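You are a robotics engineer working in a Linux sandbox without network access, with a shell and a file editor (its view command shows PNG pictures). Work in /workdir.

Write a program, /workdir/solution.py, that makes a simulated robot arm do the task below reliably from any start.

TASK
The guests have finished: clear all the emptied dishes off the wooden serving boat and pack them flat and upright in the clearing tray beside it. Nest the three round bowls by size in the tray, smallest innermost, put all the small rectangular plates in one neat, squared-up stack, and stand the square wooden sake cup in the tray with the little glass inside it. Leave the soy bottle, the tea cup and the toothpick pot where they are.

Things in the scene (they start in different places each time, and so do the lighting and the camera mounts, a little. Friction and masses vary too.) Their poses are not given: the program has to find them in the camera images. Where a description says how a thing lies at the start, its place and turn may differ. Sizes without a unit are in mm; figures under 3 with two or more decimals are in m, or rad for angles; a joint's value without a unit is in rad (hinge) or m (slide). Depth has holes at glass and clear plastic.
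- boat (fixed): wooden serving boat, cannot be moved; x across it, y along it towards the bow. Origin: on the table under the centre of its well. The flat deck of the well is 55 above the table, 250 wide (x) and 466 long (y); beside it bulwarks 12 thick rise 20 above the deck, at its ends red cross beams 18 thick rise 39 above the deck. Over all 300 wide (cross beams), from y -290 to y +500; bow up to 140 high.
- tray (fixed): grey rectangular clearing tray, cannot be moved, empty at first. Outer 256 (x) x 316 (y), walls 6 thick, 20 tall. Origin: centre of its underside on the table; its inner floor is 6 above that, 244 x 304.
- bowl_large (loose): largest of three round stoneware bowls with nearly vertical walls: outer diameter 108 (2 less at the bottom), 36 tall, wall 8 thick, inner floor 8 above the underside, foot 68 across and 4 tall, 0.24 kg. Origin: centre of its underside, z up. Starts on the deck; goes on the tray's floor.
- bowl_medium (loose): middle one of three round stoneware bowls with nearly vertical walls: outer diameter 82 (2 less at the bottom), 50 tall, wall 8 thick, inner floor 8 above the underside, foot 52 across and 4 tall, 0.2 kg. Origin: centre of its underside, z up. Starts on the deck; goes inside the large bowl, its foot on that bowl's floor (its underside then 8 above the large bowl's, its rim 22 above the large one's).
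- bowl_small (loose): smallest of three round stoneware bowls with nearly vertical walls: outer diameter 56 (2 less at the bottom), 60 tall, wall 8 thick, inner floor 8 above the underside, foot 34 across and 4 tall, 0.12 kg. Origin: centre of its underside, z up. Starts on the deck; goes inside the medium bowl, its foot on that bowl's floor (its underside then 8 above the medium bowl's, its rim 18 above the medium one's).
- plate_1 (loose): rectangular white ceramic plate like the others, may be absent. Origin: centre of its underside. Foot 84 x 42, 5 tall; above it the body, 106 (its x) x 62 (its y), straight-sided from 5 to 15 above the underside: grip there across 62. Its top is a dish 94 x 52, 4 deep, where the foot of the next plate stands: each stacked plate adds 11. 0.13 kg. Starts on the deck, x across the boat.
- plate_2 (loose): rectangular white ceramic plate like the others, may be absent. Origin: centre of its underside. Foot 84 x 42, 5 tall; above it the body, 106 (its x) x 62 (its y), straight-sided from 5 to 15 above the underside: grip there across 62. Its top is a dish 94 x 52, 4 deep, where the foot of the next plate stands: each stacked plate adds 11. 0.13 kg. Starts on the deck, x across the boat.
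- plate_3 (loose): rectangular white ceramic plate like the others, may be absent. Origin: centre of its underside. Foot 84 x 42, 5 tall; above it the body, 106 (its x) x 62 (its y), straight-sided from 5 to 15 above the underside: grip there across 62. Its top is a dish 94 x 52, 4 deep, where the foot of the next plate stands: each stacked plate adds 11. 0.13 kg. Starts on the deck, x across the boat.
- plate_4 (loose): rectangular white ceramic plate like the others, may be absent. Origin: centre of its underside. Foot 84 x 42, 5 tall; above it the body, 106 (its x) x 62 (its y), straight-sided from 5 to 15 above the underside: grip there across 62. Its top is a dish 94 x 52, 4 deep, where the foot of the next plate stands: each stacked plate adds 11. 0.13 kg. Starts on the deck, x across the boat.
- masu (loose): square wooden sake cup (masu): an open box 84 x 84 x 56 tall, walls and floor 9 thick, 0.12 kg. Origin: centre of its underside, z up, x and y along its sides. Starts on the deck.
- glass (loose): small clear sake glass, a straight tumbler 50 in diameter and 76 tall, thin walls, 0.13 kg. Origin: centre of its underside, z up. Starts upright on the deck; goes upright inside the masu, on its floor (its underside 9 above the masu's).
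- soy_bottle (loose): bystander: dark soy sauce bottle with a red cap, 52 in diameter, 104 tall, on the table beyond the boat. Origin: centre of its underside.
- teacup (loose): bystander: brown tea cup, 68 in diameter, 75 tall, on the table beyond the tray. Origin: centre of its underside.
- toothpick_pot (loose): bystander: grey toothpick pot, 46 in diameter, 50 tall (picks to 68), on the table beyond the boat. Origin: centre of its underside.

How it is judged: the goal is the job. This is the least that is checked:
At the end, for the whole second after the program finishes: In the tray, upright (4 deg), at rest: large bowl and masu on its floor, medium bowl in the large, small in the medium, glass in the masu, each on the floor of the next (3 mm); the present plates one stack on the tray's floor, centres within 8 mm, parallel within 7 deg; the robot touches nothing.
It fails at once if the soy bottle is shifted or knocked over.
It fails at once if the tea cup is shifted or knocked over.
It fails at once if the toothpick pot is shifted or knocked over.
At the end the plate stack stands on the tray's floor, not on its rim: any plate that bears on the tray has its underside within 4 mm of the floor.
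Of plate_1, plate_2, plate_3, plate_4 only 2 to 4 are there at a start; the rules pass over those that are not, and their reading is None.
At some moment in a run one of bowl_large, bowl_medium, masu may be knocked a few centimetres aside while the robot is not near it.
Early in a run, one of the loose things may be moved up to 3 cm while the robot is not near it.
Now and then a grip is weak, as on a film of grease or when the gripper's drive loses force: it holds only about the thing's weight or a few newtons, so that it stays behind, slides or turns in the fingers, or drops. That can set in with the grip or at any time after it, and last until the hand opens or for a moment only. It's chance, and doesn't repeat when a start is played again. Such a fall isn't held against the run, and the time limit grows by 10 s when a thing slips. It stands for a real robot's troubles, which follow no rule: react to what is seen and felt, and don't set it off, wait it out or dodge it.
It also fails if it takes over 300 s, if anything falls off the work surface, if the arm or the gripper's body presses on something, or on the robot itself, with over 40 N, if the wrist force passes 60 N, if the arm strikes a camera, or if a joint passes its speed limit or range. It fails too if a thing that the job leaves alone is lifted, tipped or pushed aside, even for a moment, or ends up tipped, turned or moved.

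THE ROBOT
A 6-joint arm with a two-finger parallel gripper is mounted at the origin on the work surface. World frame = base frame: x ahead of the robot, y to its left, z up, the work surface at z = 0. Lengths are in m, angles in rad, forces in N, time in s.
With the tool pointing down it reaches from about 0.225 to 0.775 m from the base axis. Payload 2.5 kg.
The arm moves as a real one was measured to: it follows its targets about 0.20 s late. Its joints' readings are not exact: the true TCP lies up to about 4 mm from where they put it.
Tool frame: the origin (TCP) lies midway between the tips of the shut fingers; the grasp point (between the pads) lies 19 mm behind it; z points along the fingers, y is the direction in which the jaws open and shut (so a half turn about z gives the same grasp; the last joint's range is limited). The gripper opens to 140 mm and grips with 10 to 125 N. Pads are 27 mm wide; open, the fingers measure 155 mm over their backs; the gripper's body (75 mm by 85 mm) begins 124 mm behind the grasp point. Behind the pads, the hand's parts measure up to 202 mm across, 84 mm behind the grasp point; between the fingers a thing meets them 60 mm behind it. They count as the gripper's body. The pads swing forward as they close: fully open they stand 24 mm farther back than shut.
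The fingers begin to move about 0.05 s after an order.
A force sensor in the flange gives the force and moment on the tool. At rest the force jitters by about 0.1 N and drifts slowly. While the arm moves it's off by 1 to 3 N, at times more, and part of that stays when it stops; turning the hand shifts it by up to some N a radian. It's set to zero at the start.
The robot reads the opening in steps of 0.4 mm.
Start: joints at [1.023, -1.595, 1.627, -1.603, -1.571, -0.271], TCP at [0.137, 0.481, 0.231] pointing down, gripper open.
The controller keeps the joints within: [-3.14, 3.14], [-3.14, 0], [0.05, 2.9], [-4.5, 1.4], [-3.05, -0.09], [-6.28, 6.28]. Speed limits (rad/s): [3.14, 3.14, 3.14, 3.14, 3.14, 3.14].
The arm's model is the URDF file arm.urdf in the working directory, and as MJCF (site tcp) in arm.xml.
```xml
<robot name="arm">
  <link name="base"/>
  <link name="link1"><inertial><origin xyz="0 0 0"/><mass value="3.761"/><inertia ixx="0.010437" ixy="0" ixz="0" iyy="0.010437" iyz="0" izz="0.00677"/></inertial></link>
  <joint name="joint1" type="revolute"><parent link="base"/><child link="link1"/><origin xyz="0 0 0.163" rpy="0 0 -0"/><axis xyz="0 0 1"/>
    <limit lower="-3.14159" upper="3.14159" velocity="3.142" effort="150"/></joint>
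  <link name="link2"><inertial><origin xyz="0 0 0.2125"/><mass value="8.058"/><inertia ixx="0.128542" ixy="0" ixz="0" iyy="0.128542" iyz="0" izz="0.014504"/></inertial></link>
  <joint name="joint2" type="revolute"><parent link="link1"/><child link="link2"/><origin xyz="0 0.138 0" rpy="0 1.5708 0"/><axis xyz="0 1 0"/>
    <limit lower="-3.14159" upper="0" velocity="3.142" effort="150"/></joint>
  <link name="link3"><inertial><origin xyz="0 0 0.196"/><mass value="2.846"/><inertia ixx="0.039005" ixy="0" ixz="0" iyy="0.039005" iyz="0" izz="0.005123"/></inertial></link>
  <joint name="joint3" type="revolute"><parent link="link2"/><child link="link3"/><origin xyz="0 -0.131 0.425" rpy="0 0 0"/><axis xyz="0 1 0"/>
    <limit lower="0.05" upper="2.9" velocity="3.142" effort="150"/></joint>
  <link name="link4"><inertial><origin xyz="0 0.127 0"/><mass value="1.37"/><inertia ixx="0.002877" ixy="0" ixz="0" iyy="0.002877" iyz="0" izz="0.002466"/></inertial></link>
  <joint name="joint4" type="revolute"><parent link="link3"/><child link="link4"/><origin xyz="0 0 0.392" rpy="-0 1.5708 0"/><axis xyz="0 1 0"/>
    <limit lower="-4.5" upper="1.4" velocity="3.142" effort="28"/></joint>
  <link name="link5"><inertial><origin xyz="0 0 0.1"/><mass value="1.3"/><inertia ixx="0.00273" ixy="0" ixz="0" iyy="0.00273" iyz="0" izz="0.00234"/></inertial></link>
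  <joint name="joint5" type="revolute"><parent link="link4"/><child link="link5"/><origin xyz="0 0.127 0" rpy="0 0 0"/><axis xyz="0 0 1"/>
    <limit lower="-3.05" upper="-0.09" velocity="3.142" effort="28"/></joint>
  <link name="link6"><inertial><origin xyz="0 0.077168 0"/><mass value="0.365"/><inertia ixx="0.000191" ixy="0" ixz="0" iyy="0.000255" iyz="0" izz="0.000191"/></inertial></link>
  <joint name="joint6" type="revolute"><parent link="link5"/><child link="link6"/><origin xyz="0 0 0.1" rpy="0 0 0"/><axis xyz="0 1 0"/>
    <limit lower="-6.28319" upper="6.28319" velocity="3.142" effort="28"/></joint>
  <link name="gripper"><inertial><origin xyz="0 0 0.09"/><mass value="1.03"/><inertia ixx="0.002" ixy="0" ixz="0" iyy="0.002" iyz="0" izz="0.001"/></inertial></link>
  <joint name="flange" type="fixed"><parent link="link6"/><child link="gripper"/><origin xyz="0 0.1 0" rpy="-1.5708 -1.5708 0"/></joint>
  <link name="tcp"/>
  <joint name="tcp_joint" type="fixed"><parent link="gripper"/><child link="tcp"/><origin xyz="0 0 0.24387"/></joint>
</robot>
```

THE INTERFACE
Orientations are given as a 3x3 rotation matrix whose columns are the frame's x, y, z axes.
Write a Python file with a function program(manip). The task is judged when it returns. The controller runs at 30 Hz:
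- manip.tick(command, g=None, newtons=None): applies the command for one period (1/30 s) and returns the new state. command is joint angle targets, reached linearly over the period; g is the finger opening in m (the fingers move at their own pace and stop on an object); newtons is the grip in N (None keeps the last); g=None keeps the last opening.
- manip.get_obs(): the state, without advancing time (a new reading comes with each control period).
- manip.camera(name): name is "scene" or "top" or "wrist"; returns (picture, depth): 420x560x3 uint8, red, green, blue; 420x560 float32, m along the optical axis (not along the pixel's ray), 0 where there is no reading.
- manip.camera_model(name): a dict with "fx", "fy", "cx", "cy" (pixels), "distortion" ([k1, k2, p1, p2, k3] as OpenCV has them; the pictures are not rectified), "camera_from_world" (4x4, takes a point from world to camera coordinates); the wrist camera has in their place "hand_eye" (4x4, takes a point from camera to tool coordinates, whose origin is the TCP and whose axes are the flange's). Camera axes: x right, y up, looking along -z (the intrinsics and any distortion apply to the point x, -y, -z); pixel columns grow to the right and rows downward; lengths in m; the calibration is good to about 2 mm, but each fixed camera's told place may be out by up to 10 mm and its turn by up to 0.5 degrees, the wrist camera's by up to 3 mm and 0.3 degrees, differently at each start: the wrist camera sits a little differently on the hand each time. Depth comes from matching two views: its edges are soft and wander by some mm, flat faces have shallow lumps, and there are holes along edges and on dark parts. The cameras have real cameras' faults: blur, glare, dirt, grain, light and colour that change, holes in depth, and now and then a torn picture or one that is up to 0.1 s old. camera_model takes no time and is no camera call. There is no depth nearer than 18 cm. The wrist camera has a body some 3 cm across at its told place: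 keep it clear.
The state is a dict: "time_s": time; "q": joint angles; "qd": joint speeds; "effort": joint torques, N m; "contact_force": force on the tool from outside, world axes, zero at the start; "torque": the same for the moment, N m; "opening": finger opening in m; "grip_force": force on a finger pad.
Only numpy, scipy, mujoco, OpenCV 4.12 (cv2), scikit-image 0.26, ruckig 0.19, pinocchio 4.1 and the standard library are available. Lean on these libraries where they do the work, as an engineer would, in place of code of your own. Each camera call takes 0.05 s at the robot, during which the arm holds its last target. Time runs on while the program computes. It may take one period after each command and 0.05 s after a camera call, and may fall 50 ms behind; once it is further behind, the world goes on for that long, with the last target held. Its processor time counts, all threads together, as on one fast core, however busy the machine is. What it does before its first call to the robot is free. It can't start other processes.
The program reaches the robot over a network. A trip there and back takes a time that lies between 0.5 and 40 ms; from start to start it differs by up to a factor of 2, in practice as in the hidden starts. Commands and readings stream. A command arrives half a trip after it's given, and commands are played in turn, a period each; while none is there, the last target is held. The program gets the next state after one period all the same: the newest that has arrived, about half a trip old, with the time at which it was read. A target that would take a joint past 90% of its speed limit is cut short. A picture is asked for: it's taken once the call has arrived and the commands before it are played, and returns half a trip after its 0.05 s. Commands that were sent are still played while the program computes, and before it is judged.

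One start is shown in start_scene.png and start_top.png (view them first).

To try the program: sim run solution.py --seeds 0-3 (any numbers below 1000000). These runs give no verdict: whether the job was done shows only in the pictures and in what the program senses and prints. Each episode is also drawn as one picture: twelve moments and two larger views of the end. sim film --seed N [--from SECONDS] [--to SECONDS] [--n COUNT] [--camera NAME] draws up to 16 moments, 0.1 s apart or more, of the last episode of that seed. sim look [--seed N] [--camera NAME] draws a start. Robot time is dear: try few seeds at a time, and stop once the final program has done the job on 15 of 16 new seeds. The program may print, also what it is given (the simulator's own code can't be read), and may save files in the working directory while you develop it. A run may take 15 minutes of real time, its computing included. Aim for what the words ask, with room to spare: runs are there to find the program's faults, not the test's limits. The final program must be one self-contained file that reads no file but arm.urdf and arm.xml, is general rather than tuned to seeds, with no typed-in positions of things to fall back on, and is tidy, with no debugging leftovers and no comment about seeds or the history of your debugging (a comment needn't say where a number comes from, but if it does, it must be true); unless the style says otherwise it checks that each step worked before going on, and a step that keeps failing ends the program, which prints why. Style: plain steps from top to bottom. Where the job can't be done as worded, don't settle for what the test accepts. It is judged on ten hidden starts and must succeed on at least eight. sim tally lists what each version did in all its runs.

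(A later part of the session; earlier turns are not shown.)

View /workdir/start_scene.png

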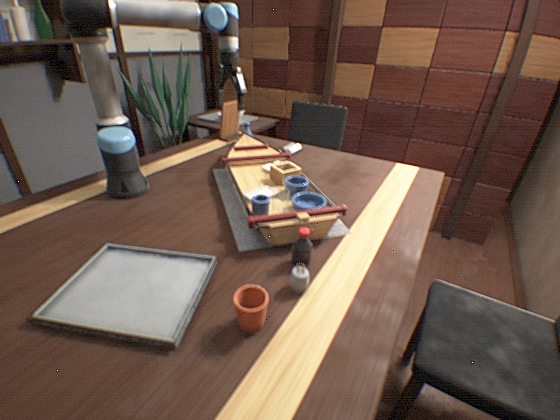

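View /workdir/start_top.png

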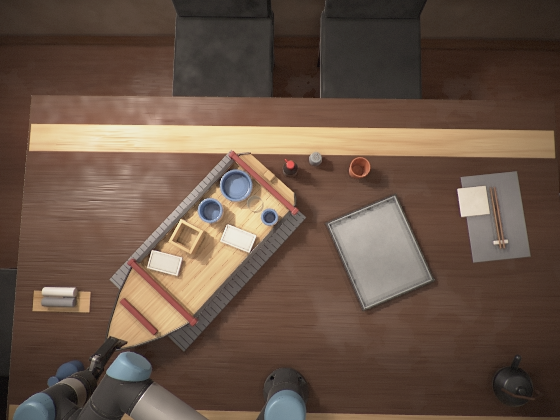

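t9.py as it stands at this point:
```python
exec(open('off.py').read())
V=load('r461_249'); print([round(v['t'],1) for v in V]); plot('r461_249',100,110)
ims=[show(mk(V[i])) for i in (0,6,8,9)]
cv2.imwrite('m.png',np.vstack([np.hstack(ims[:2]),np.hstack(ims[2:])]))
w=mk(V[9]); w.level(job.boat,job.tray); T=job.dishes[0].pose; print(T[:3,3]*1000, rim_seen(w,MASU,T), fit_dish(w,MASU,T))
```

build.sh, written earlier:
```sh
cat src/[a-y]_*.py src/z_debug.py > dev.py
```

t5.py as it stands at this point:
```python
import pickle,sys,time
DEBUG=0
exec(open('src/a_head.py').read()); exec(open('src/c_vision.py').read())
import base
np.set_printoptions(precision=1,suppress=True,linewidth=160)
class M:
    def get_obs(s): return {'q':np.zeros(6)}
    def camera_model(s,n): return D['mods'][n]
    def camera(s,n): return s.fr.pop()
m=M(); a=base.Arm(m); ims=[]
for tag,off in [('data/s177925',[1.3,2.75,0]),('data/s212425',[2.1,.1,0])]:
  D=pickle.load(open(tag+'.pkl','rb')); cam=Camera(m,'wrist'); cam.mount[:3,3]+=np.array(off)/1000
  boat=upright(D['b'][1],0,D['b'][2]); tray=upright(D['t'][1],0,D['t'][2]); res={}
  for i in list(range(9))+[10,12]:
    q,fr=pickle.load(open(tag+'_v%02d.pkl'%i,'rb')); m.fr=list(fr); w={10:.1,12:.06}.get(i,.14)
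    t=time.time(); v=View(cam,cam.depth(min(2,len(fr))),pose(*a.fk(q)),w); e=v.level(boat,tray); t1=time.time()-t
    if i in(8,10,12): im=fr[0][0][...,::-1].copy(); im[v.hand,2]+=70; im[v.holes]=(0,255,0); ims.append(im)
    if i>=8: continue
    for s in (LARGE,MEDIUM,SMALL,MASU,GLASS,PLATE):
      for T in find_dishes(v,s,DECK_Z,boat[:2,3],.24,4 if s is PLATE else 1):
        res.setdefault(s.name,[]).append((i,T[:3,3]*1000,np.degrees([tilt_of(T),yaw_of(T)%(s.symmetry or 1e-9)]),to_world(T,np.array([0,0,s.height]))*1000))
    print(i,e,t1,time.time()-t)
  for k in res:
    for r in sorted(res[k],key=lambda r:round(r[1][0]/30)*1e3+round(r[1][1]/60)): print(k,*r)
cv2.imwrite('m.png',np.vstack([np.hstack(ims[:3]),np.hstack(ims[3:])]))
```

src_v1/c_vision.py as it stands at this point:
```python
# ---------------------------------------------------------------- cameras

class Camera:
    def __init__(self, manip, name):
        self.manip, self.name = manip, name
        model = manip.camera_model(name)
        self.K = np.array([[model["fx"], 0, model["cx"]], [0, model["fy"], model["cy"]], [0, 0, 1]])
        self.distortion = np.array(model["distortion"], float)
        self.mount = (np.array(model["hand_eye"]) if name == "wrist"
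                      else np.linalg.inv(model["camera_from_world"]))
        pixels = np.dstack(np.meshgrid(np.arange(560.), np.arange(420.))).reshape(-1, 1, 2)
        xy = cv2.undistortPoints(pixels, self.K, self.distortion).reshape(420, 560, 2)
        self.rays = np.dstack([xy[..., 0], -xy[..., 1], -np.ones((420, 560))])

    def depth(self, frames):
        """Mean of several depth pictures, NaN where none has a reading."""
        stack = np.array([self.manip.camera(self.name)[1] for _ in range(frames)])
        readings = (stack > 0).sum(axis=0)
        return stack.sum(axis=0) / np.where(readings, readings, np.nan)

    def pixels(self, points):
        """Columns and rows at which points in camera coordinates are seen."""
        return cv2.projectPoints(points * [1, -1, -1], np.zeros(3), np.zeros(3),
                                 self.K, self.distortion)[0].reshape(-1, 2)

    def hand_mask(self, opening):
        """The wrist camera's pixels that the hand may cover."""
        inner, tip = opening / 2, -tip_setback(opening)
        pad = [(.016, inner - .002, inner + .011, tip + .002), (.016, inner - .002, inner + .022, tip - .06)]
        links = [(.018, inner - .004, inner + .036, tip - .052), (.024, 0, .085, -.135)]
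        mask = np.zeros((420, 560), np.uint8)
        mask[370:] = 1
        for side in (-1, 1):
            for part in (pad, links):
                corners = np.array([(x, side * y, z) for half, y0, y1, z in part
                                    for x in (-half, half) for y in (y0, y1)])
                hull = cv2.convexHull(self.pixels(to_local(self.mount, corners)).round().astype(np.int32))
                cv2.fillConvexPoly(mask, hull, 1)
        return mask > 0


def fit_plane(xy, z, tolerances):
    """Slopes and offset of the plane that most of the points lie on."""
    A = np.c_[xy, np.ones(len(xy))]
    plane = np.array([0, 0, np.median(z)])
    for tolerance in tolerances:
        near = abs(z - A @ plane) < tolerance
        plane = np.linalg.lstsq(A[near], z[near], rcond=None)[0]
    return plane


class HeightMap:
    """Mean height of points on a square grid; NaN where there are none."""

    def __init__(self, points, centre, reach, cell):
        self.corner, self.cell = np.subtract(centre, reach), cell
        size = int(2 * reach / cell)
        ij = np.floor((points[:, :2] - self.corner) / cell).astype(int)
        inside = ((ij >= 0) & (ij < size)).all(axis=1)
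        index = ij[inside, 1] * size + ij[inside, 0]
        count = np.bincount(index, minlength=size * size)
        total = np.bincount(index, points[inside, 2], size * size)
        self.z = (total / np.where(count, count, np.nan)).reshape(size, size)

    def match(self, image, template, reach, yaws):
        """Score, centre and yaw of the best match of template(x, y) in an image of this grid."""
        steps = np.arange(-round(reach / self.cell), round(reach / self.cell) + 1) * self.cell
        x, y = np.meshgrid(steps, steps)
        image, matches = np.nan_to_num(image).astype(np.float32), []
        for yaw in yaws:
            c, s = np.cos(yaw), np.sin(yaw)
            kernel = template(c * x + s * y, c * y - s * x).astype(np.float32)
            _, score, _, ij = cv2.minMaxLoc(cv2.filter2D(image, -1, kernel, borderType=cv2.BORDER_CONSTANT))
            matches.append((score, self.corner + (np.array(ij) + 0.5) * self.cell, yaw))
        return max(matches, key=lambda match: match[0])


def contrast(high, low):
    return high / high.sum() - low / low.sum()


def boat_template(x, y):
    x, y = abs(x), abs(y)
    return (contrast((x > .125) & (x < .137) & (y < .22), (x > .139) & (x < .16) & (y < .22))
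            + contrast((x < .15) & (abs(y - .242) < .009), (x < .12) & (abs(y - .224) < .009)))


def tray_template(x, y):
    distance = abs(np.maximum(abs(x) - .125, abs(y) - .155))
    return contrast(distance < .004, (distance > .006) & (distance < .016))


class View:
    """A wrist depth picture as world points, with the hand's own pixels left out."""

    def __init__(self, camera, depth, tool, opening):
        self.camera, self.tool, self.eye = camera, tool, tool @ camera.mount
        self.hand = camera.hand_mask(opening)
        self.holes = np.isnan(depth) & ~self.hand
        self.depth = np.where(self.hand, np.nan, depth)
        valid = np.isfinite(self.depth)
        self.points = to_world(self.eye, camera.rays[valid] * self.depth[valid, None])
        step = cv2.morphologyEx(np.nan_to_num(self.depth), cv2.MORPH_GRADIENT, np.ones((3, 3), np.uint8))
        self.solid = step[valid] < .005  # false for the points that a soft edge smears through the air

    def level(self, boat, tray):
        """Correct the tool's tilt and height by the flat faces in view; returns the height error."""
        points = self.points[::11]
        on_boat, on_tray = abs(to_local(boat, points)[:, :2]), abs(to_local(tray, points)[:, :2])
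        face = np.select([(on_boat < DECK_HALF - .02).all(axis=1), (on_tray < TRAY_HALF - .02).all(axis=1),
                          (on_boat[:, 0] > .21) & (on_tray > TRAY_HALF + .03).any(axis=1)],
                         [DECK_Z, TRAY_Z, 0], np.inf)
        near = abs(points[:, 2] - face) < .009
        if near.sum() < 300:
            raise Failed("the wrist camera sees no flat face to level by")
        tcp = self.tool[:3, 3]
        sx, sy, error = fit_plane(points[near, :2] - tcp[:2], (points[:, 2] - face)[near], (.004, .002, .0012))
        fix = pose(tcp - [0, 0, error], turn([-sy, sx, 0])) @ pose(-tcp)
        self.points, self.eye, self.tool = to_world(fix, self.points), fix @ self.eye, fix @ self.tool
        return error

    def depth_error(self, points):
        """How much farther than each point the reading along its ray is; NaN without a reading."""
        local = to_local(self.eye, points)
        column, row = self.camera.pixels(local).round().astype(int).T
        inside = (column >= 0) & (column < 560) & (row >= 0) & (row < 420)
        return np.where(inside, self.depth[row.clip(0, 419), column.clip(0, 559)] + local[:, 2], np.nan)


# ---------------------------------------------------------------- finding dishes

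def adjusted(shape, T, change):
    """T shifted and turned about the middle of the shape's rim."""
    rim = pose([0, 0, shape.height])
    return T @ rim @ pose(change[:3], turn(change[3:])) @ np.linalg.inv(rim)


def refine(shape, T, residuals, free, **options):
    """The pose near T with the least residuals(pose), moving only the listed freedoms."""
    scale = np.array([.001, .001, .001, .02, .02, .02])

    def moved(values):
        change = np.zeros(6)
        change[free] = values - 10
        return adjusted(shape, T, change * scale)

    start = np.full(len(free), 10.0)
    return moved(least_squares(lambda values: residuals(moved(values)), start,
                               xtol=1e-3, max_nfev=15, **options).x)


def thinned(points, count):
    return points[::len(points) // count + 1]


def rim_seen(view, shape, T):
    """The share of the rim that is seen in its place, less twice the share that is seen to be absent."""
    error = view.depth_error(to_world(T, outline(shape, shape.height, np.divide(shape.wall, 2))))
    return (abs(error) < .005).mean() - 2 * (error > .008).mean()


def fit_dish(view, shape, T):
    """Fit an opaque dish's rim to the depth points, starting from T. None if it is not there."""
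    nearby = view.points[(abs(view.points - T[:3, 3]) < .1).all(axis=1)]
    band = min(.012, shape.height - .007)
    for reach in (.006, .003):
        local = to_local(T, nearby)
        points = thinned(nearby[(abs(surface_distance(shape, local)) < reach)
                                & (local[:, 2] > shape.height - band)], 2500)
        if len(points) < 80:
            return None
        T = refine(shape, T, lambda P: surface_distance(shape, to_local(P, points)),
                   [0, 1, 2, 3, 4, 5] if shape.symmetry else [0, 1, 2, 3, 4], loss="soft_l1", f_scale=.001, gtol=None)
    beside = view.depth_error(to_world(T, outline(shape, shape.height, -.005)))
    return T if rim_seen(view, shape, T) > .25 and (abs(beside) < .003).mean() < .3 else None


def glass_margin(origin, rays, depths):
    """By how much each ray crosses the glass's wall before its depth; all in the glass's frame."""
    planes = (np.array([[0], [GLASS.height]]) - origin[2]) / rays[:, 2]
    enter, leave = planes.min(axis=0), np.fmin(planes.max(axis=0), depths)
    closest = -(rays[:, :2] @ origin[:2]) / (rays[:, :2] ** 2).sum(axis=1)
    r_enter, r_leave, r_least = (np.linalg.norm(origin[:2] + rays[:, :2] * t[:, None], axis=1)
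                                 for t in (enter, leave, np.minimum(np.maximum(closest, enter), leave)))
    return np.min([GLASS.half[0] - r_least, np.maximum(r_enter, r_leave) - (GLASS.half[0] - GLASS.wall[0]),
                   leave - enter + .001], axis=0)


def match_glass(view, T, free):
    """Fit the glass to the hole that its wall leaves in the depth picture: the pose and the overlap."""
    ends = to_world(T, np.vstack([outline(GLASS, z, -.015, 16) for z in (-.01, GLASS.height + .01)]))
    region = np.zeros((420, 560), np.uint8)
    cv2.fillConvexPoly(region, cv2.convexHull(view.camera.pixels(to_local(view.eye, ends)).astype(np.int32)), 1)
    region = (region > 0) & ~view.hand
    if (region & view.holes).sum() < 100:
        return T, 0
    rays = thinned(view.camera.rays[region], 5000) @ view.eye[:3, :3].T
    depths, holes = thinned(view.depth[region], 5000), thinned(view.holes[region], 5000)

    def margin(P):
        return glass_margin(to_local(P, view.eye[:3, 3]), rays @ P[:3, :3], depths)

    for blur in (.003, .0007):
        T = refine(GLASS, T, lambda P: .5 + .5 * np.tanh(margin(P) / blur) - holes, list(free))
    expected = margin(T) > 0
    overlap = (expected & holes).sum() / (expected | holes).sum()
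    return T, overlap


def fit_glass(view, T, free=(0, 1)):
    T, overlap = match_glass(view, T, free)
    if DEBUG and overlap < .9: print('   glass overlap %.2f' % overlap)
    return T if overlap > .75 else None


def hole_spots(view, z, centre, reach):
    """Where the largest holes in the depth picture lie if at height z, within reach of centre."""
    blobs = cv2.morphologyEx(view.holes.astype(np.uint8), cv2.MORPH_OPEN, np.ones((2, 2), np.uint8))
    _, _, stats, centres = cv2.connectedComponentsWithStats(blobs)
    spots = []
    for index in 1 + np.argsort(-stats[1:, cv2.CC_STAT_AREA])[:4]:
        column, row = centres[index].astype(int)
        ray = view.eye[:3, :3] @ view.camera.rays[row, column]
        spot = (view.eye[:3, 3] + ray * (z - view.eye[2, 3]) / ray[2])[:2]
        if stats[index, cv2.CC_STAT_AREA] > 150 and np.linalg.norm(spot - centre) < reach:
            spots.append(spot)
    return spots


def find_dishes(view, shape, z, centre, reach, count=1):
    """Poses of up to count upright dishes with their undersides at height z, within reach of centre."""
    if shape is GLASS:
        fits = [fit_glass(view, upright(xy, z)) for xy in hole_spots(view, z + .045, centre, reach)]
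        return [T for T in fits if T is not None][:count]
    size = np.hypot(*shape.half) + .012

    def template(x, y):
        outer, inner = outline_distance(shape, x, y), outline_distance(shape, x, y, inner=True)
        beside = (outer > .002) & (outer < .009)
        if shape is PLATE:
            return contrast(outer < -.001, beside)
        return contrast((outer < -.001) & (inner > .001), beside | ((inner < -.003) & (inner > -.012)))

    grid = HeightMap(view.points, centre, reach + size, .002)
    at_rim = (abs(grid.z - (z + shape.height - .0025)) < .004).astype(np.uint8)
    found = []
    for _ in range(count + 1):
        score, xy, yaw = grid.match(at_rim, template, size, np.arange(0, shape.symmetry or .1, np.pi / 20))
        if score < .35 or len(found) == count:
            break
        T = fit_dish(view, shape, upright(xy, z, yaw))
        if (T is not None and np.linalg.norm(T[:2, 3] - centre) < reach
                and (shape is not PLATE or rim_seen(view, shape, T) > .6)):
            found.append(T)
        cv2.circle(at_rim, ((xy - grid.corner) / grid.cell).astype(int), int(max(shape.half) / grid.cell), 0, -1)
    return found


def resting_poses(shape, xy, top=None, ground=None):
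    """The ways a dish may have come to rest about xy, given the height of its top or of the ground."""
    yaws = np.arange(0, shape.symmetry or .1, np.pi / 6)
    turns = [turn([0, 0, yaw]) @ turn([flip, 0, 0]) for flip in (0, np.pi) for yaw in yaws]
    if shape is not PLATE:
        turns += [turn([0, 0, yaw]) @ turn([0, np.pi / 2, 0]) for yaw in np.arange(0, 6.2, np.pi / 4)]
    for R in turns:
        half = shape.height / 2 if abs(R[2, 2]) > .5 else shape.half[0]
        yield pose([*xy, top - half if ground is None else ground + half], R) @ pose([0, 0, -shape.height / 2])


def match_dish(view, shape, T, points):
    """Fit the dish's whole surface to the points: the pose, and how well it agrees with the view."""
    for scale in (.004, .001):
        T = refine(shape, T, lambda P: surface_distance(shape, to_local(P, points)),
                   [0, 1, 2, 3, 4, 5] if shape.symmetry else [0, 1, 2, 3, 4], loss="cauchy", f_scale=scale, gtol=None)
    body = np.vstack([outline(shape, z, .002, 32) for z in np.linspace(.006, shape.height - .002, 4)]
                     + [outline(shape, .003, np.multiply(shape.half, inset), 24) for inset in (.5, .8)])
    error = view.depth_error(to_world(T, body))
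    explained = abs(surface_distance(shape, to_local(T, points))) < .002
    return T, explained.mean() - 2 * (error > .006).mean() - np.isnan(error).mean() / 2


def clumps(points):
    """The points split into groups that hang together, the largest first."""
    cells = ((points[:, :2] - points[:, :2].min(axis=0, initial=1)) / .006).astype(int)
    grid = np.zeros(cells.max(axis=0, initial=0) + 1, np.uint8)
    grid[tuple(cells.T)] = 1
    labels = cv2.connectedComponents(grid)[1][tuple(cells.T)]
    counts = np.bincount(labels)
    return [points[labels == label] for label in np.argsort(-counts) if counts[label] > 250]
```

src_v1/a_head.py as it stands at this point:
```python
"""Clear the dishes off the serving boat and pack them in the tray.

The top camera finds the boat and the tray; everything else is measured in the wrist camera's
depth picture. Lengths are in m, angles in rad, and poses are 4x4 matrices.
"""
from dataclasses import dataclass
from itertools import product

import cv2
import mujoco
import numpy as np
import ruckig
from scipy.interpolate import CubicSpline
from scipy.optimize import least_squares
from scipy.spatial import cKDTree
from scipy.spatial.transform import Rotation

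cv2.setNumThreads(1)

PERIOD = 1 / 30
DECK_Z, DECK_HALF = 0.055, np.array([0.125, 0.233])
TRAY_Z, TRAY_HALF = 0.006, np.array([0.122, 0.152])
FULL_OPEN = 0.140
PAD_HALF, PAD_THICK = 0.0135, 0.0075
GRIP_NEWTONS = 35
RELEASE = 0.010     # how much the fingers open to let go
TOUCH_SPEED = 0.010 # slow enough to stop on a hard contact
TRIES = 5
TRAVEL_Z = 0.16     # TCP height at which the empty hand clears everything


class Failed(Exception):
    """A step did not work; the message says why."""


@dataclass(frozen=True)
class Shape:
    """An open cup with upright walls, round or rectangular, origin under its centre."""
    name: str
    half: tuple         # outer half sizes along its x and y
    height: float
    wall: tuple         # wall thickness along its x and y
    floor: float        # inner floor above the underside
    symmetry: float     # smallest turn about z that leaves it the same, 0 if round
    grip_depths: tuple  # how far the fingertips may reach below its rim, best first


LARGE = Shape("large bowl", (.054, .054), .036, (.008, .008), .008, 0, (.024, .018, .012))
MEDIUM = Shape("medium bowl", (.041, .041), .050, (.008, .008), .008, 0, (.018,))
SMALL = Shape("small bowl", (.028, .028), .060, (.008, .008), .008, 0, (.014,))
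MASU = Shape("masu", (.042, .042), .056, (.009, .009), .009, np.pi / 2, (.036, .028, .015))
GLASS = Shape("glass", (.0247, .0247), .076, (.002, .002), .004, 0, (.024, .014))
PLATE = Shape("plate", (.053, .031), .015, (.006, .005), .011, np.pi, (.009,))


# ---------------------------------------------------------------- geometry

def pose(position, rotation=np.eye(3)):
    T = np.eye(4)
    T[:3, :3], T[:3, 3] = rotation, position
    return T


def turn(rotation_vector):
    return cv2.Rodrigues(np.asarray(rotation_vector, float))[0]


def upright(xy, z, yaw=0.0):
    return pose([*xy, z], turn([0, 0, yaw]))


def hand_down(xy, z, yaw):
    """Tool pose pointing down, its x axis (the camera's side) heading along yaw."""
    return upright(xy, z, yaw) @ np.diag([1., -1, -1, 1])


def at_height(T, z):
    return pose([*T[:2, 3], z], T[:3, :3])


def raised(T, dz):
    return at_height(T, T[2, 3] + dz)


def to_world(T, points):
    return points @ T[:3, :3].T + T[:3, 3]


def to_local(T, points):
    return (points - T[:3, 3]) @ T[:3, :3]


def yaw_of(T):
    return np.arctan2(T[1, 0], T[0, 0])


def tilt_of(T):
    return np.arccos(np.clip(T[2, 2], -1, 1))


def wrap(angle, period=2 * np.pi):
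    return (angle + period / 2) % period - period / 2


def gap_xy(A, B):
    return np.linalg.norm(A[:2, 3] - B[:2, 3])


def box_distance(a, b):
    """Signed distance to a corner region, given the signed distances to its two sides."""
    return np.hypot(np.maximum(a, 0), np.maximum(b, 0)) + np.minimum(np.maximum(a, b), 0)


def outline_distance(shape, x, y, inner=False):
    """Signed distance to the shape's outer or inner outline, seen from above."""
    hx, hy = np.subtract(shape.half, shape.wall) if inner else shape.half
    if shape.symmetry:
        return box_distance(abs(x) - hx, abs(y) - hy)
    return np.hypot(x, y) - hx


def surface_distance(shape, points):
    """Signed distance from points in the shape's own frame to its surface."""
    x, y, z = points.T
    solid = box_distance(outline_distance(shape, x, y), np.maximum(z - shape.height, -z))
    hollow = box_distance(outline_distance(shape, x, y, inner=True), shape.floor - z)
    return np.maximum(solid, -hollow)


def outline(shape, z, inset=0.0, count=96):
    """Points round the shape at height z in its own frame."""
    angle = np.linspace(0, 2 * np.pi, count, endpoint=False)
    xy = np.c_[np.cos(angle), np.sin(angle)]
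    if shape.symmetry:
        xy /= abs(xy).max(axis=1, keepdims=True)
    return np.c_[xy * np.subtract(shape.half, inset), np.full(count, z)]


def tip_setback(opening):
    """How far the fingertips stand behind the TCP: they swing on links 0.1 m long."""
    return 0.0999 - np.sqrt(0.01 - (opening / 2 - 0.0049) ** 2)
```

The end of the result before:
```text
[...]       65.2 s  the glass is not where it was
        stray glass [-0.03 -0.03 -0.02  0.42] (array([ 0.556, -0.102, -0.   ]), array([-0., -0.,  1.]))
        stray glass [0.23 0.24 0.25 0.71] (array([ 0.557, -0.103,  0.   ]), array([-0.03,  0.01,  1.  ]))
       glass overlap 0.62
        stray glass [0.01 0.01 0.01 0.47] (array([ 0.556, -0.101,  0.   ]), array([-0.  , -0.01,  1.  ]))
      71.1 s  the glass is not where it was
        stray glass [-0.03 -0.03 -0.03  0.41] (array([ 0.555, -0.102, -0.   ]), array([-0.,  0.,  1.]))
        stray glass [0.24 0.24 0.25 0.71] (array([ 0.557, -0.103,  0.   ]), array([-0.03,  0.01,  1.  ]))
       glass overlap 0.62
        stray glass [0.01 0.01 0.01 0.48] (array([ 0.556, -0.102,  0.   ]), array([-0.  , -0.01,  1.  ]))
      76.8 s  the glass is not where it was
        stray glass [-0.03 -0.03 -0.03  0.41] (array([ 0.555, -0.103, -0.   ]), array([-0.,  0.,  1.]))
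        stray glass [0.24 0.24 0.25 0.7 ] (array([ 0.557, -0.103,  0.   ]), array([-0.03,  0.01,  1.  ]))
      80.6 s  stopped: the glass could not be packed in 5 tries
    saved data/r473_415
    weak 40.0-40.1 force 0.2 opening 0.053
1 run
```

```bash
cd /workdir; cat > t9.py <<'E'
exec(open('off.py').read())
V=load('r473_415'); print([round(v['t'],1) for v in V])
ims=[show(mk(V[i])) for i in (9,10,11,13)]
cv2.imwrite('m.png',np.vstack([np.hstack(ims[:2]),np.hstack(ims[2:])]))
E
python3 t9.py; sim film --seed 6 --from 46 --to 59 --n 12 --camera scene
```

View /workdir/m.png

View /workdir/pics/part_2_6.png

```text
[5.4, 11.7, 13.0, 17.7, 21.9, 25.9, 32.2, 34.8, 38.7, 41.8, 44.1, 59.6, 61.6, 63.2, 65.2, 67.2, 69.0, 71.1, 73.2, 74.8, 76.8, 78.8, 80.6]
picture: /workdir/pics/part_2_6.png
```

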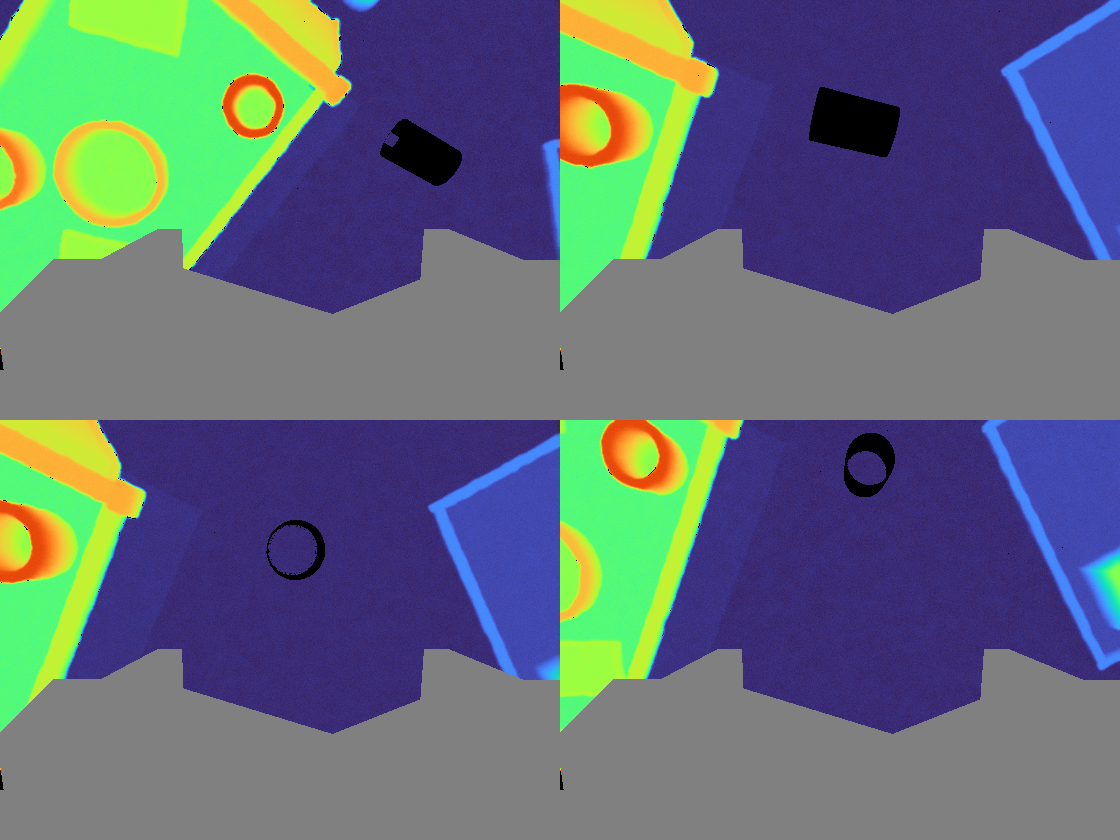

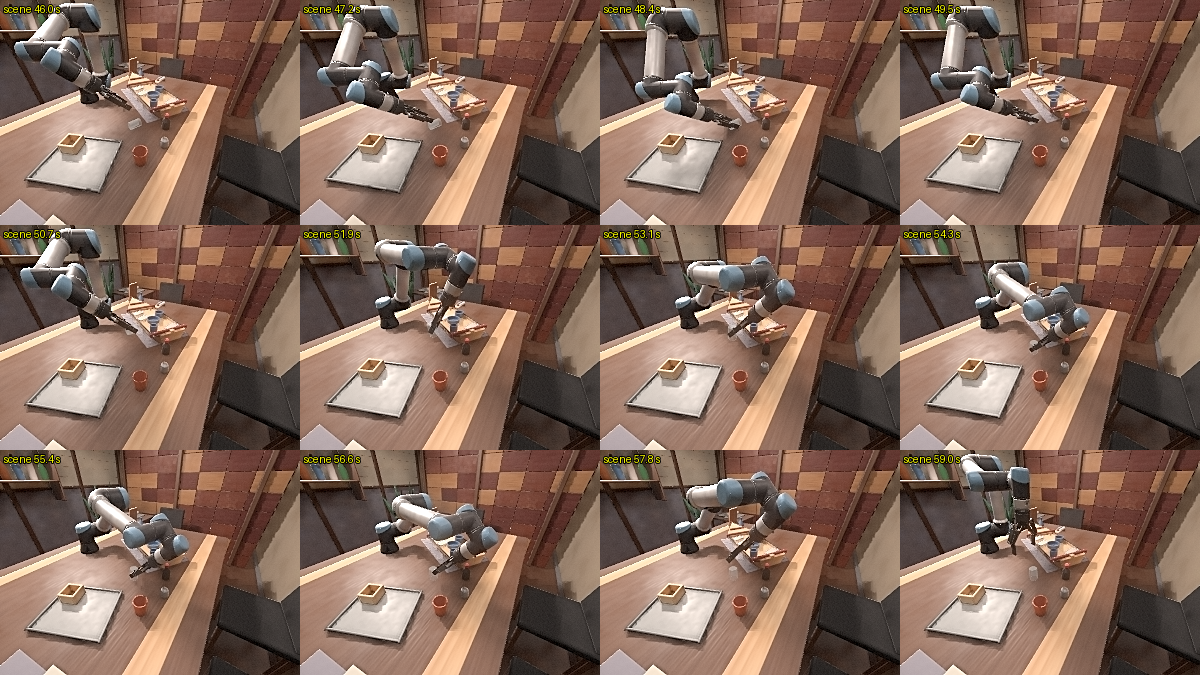

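```bash
cd /workdir; python3 - <<'E'
exec(open('ed.py').read())
between('src/c_vision.py',"    r_enter, r_leave","def match_glass",'''
    def outside(t):
        x, y, z = (origin + rays * t[:, None]).T
        return np.hypot(x, y) - GLASS.half[0] + GLASS_TAPER * (1 - z / GLASS.height)

    at_enter, at_leave, at_closest = outside(enter), outside(leave), outside(closest.clip(enter, leave))
    return np.min([-np.min([at_enter, at_leave, at_closest], axis=0),
                   np.maximum(at_enter, at_leave) + GLASS.wall[0], leave - enter + .001], axis=0)


''')
sub('src/a_head.py',"PLATE = Shape","GLASS_TAPER = .002\nPLATE = Shape")
E
sh build.sh; cat > t11.py <<'E'
exec(open('off.py').read())
DEBUG=0; np.set_printoptions(precision=2)
V=load('r473_415'); g0=GLASS
def fit(w,T,free=(0,1)):
    c=job.wrist.pixels(to_local(w.eye,middle(g0,T)[None,:3,3]))[0]; yy,xx=np.mgrid[:420,:560]
    h=(cv2.dilate(w.holes.astype('u1'),np.ones((9,9)))>0)&(np.hypot(xx-c[0],yy-c[1])<70)&~w.hand
    rays=job.wrist.rays[h]@w.eye[:3,:3].T; dep=w.depth[h]; ho=w.holes[h]
    def res(p,b):
        global GLASS,GLASS_TAPER
        GLASS=replace(g0,half=(p[2]/1e3,)*2,wall=(p[3]/1e3,)*2); GLASS_TAPER=p[4]/1e3; P=pose([*((p[:2]-10)/1e3),0])@T
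        return .5+.5*np.tanh(glass_margin(to_local(P,w.eye[:3,3]),rays@P[:3,:3],dep)/b)-ho
    x=least_squares(res,[10,10,25,2,1.5],args=(.001,)).x; r=least_squares(res,x,args=(.0003,)); print(r.x,r.cost/ho.sum())
for i,z,fl in ((2,.055,0),(7,.055,0),(11,0,1),(13,0,1),(12,0,1)):
    w=mk(V[i]); w.level(job.boat,job.tray); GLASS=g0; GLASS_TAPER=.0015
    if not fl: T=find_dishes(w,GLASS,z,job.boat[:2,3],.3)[0]
    else: T=flipped(GLASS,upright((.556,-.102),0))
    fit(w,T)
w=mk(V[8]); fit(w,w.tool@pose([0,0,.076-.024-tip_setback(.05)],np.diag([1.,-1,-1])))
E
OMP_NUM_THREADS=1 python3 t11.py
```

```text
[10.43  9.9  24.57  0.99  0.77] 0.006871981199875087
[   10.       9.91    24.91 -2506.18  2508.12] 0.006038987369775195
[    9.74     9.84 -2121.68 -2146.4  -2145.46] 0.03563598791953391
[ 9.69  9.56 24.99  0.15  1.68] 0.016300807790230777
[    9.54     9.95 -1302.93 -1327.73 -1326.77] 0.03712969202759719
[ 9.76  9.72 24.55  1.45  0.39] 0.004378740503869672
```

```bash
cd /workdir; cat > t12.py <<'E'
exec(open('off.py').read())
DEBUG=0; V=load('r473_415'); GLASS_TAPER=.0006; GLASS=replace(GLASS,half=(.0246,)*2,wall=(.0012,)*2); out=[]
for i,z in ((2,.055),(7,.055),(11,0),(12,0),(13,0),(10,-1),(9,-1)):
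    w=mk(V[i]); w.level(job.boat,job.tray)
    if z>0: T=find_dishes(w,GLASS,z,job.boat[:2,3],.3)[0]
    elif z==0: T,s=match_glass(w,upright((.556,-.102),0),[0,1],.03)
    else: T,s=match_glass(w,[d for d in V[11-1]['dishes'] if d[0]=='glass'][0][1],[0,1,2,3,4],.038)
    c=job.wrist.pixels(to_local(w.eye,middle(GLASS,T)[None,:3,3]))[0].astype(int).clip(50,999); sl=np.s_[c[1]-50:c[1]+50,c[0]-50:c[0]+50]
    e=glass_margin(to_local(T,w.eye[:3,3]),job.wrist.rays[sl].reshape(-1,3)@w.eye[:3,:3].T@T[:3,:3],w.depth[sl].ravel()).reshape(100,100)>0
    out.append(cv2.resize(np.dstack([e*0,e*255,w.holes[sl]*255]).astype('u1'),None,fx=4,fy=4,interpolation=0))
out.append(out[0]*0)
cv2.imwrite('m.png',np.vstack([np.hstack(out[:4]),np.hstack(out[4:])]))
E
OMP_NUM_THREADS=1 python3 t12.py; sim film --seed 6 --from 59.5 --to 63.2 --n 2 --camera wrist
```

View /workdir/m.png

View /workdir/pics/part_3_6.png

```text
picture: /workdir/pics/part_3_6.png
```

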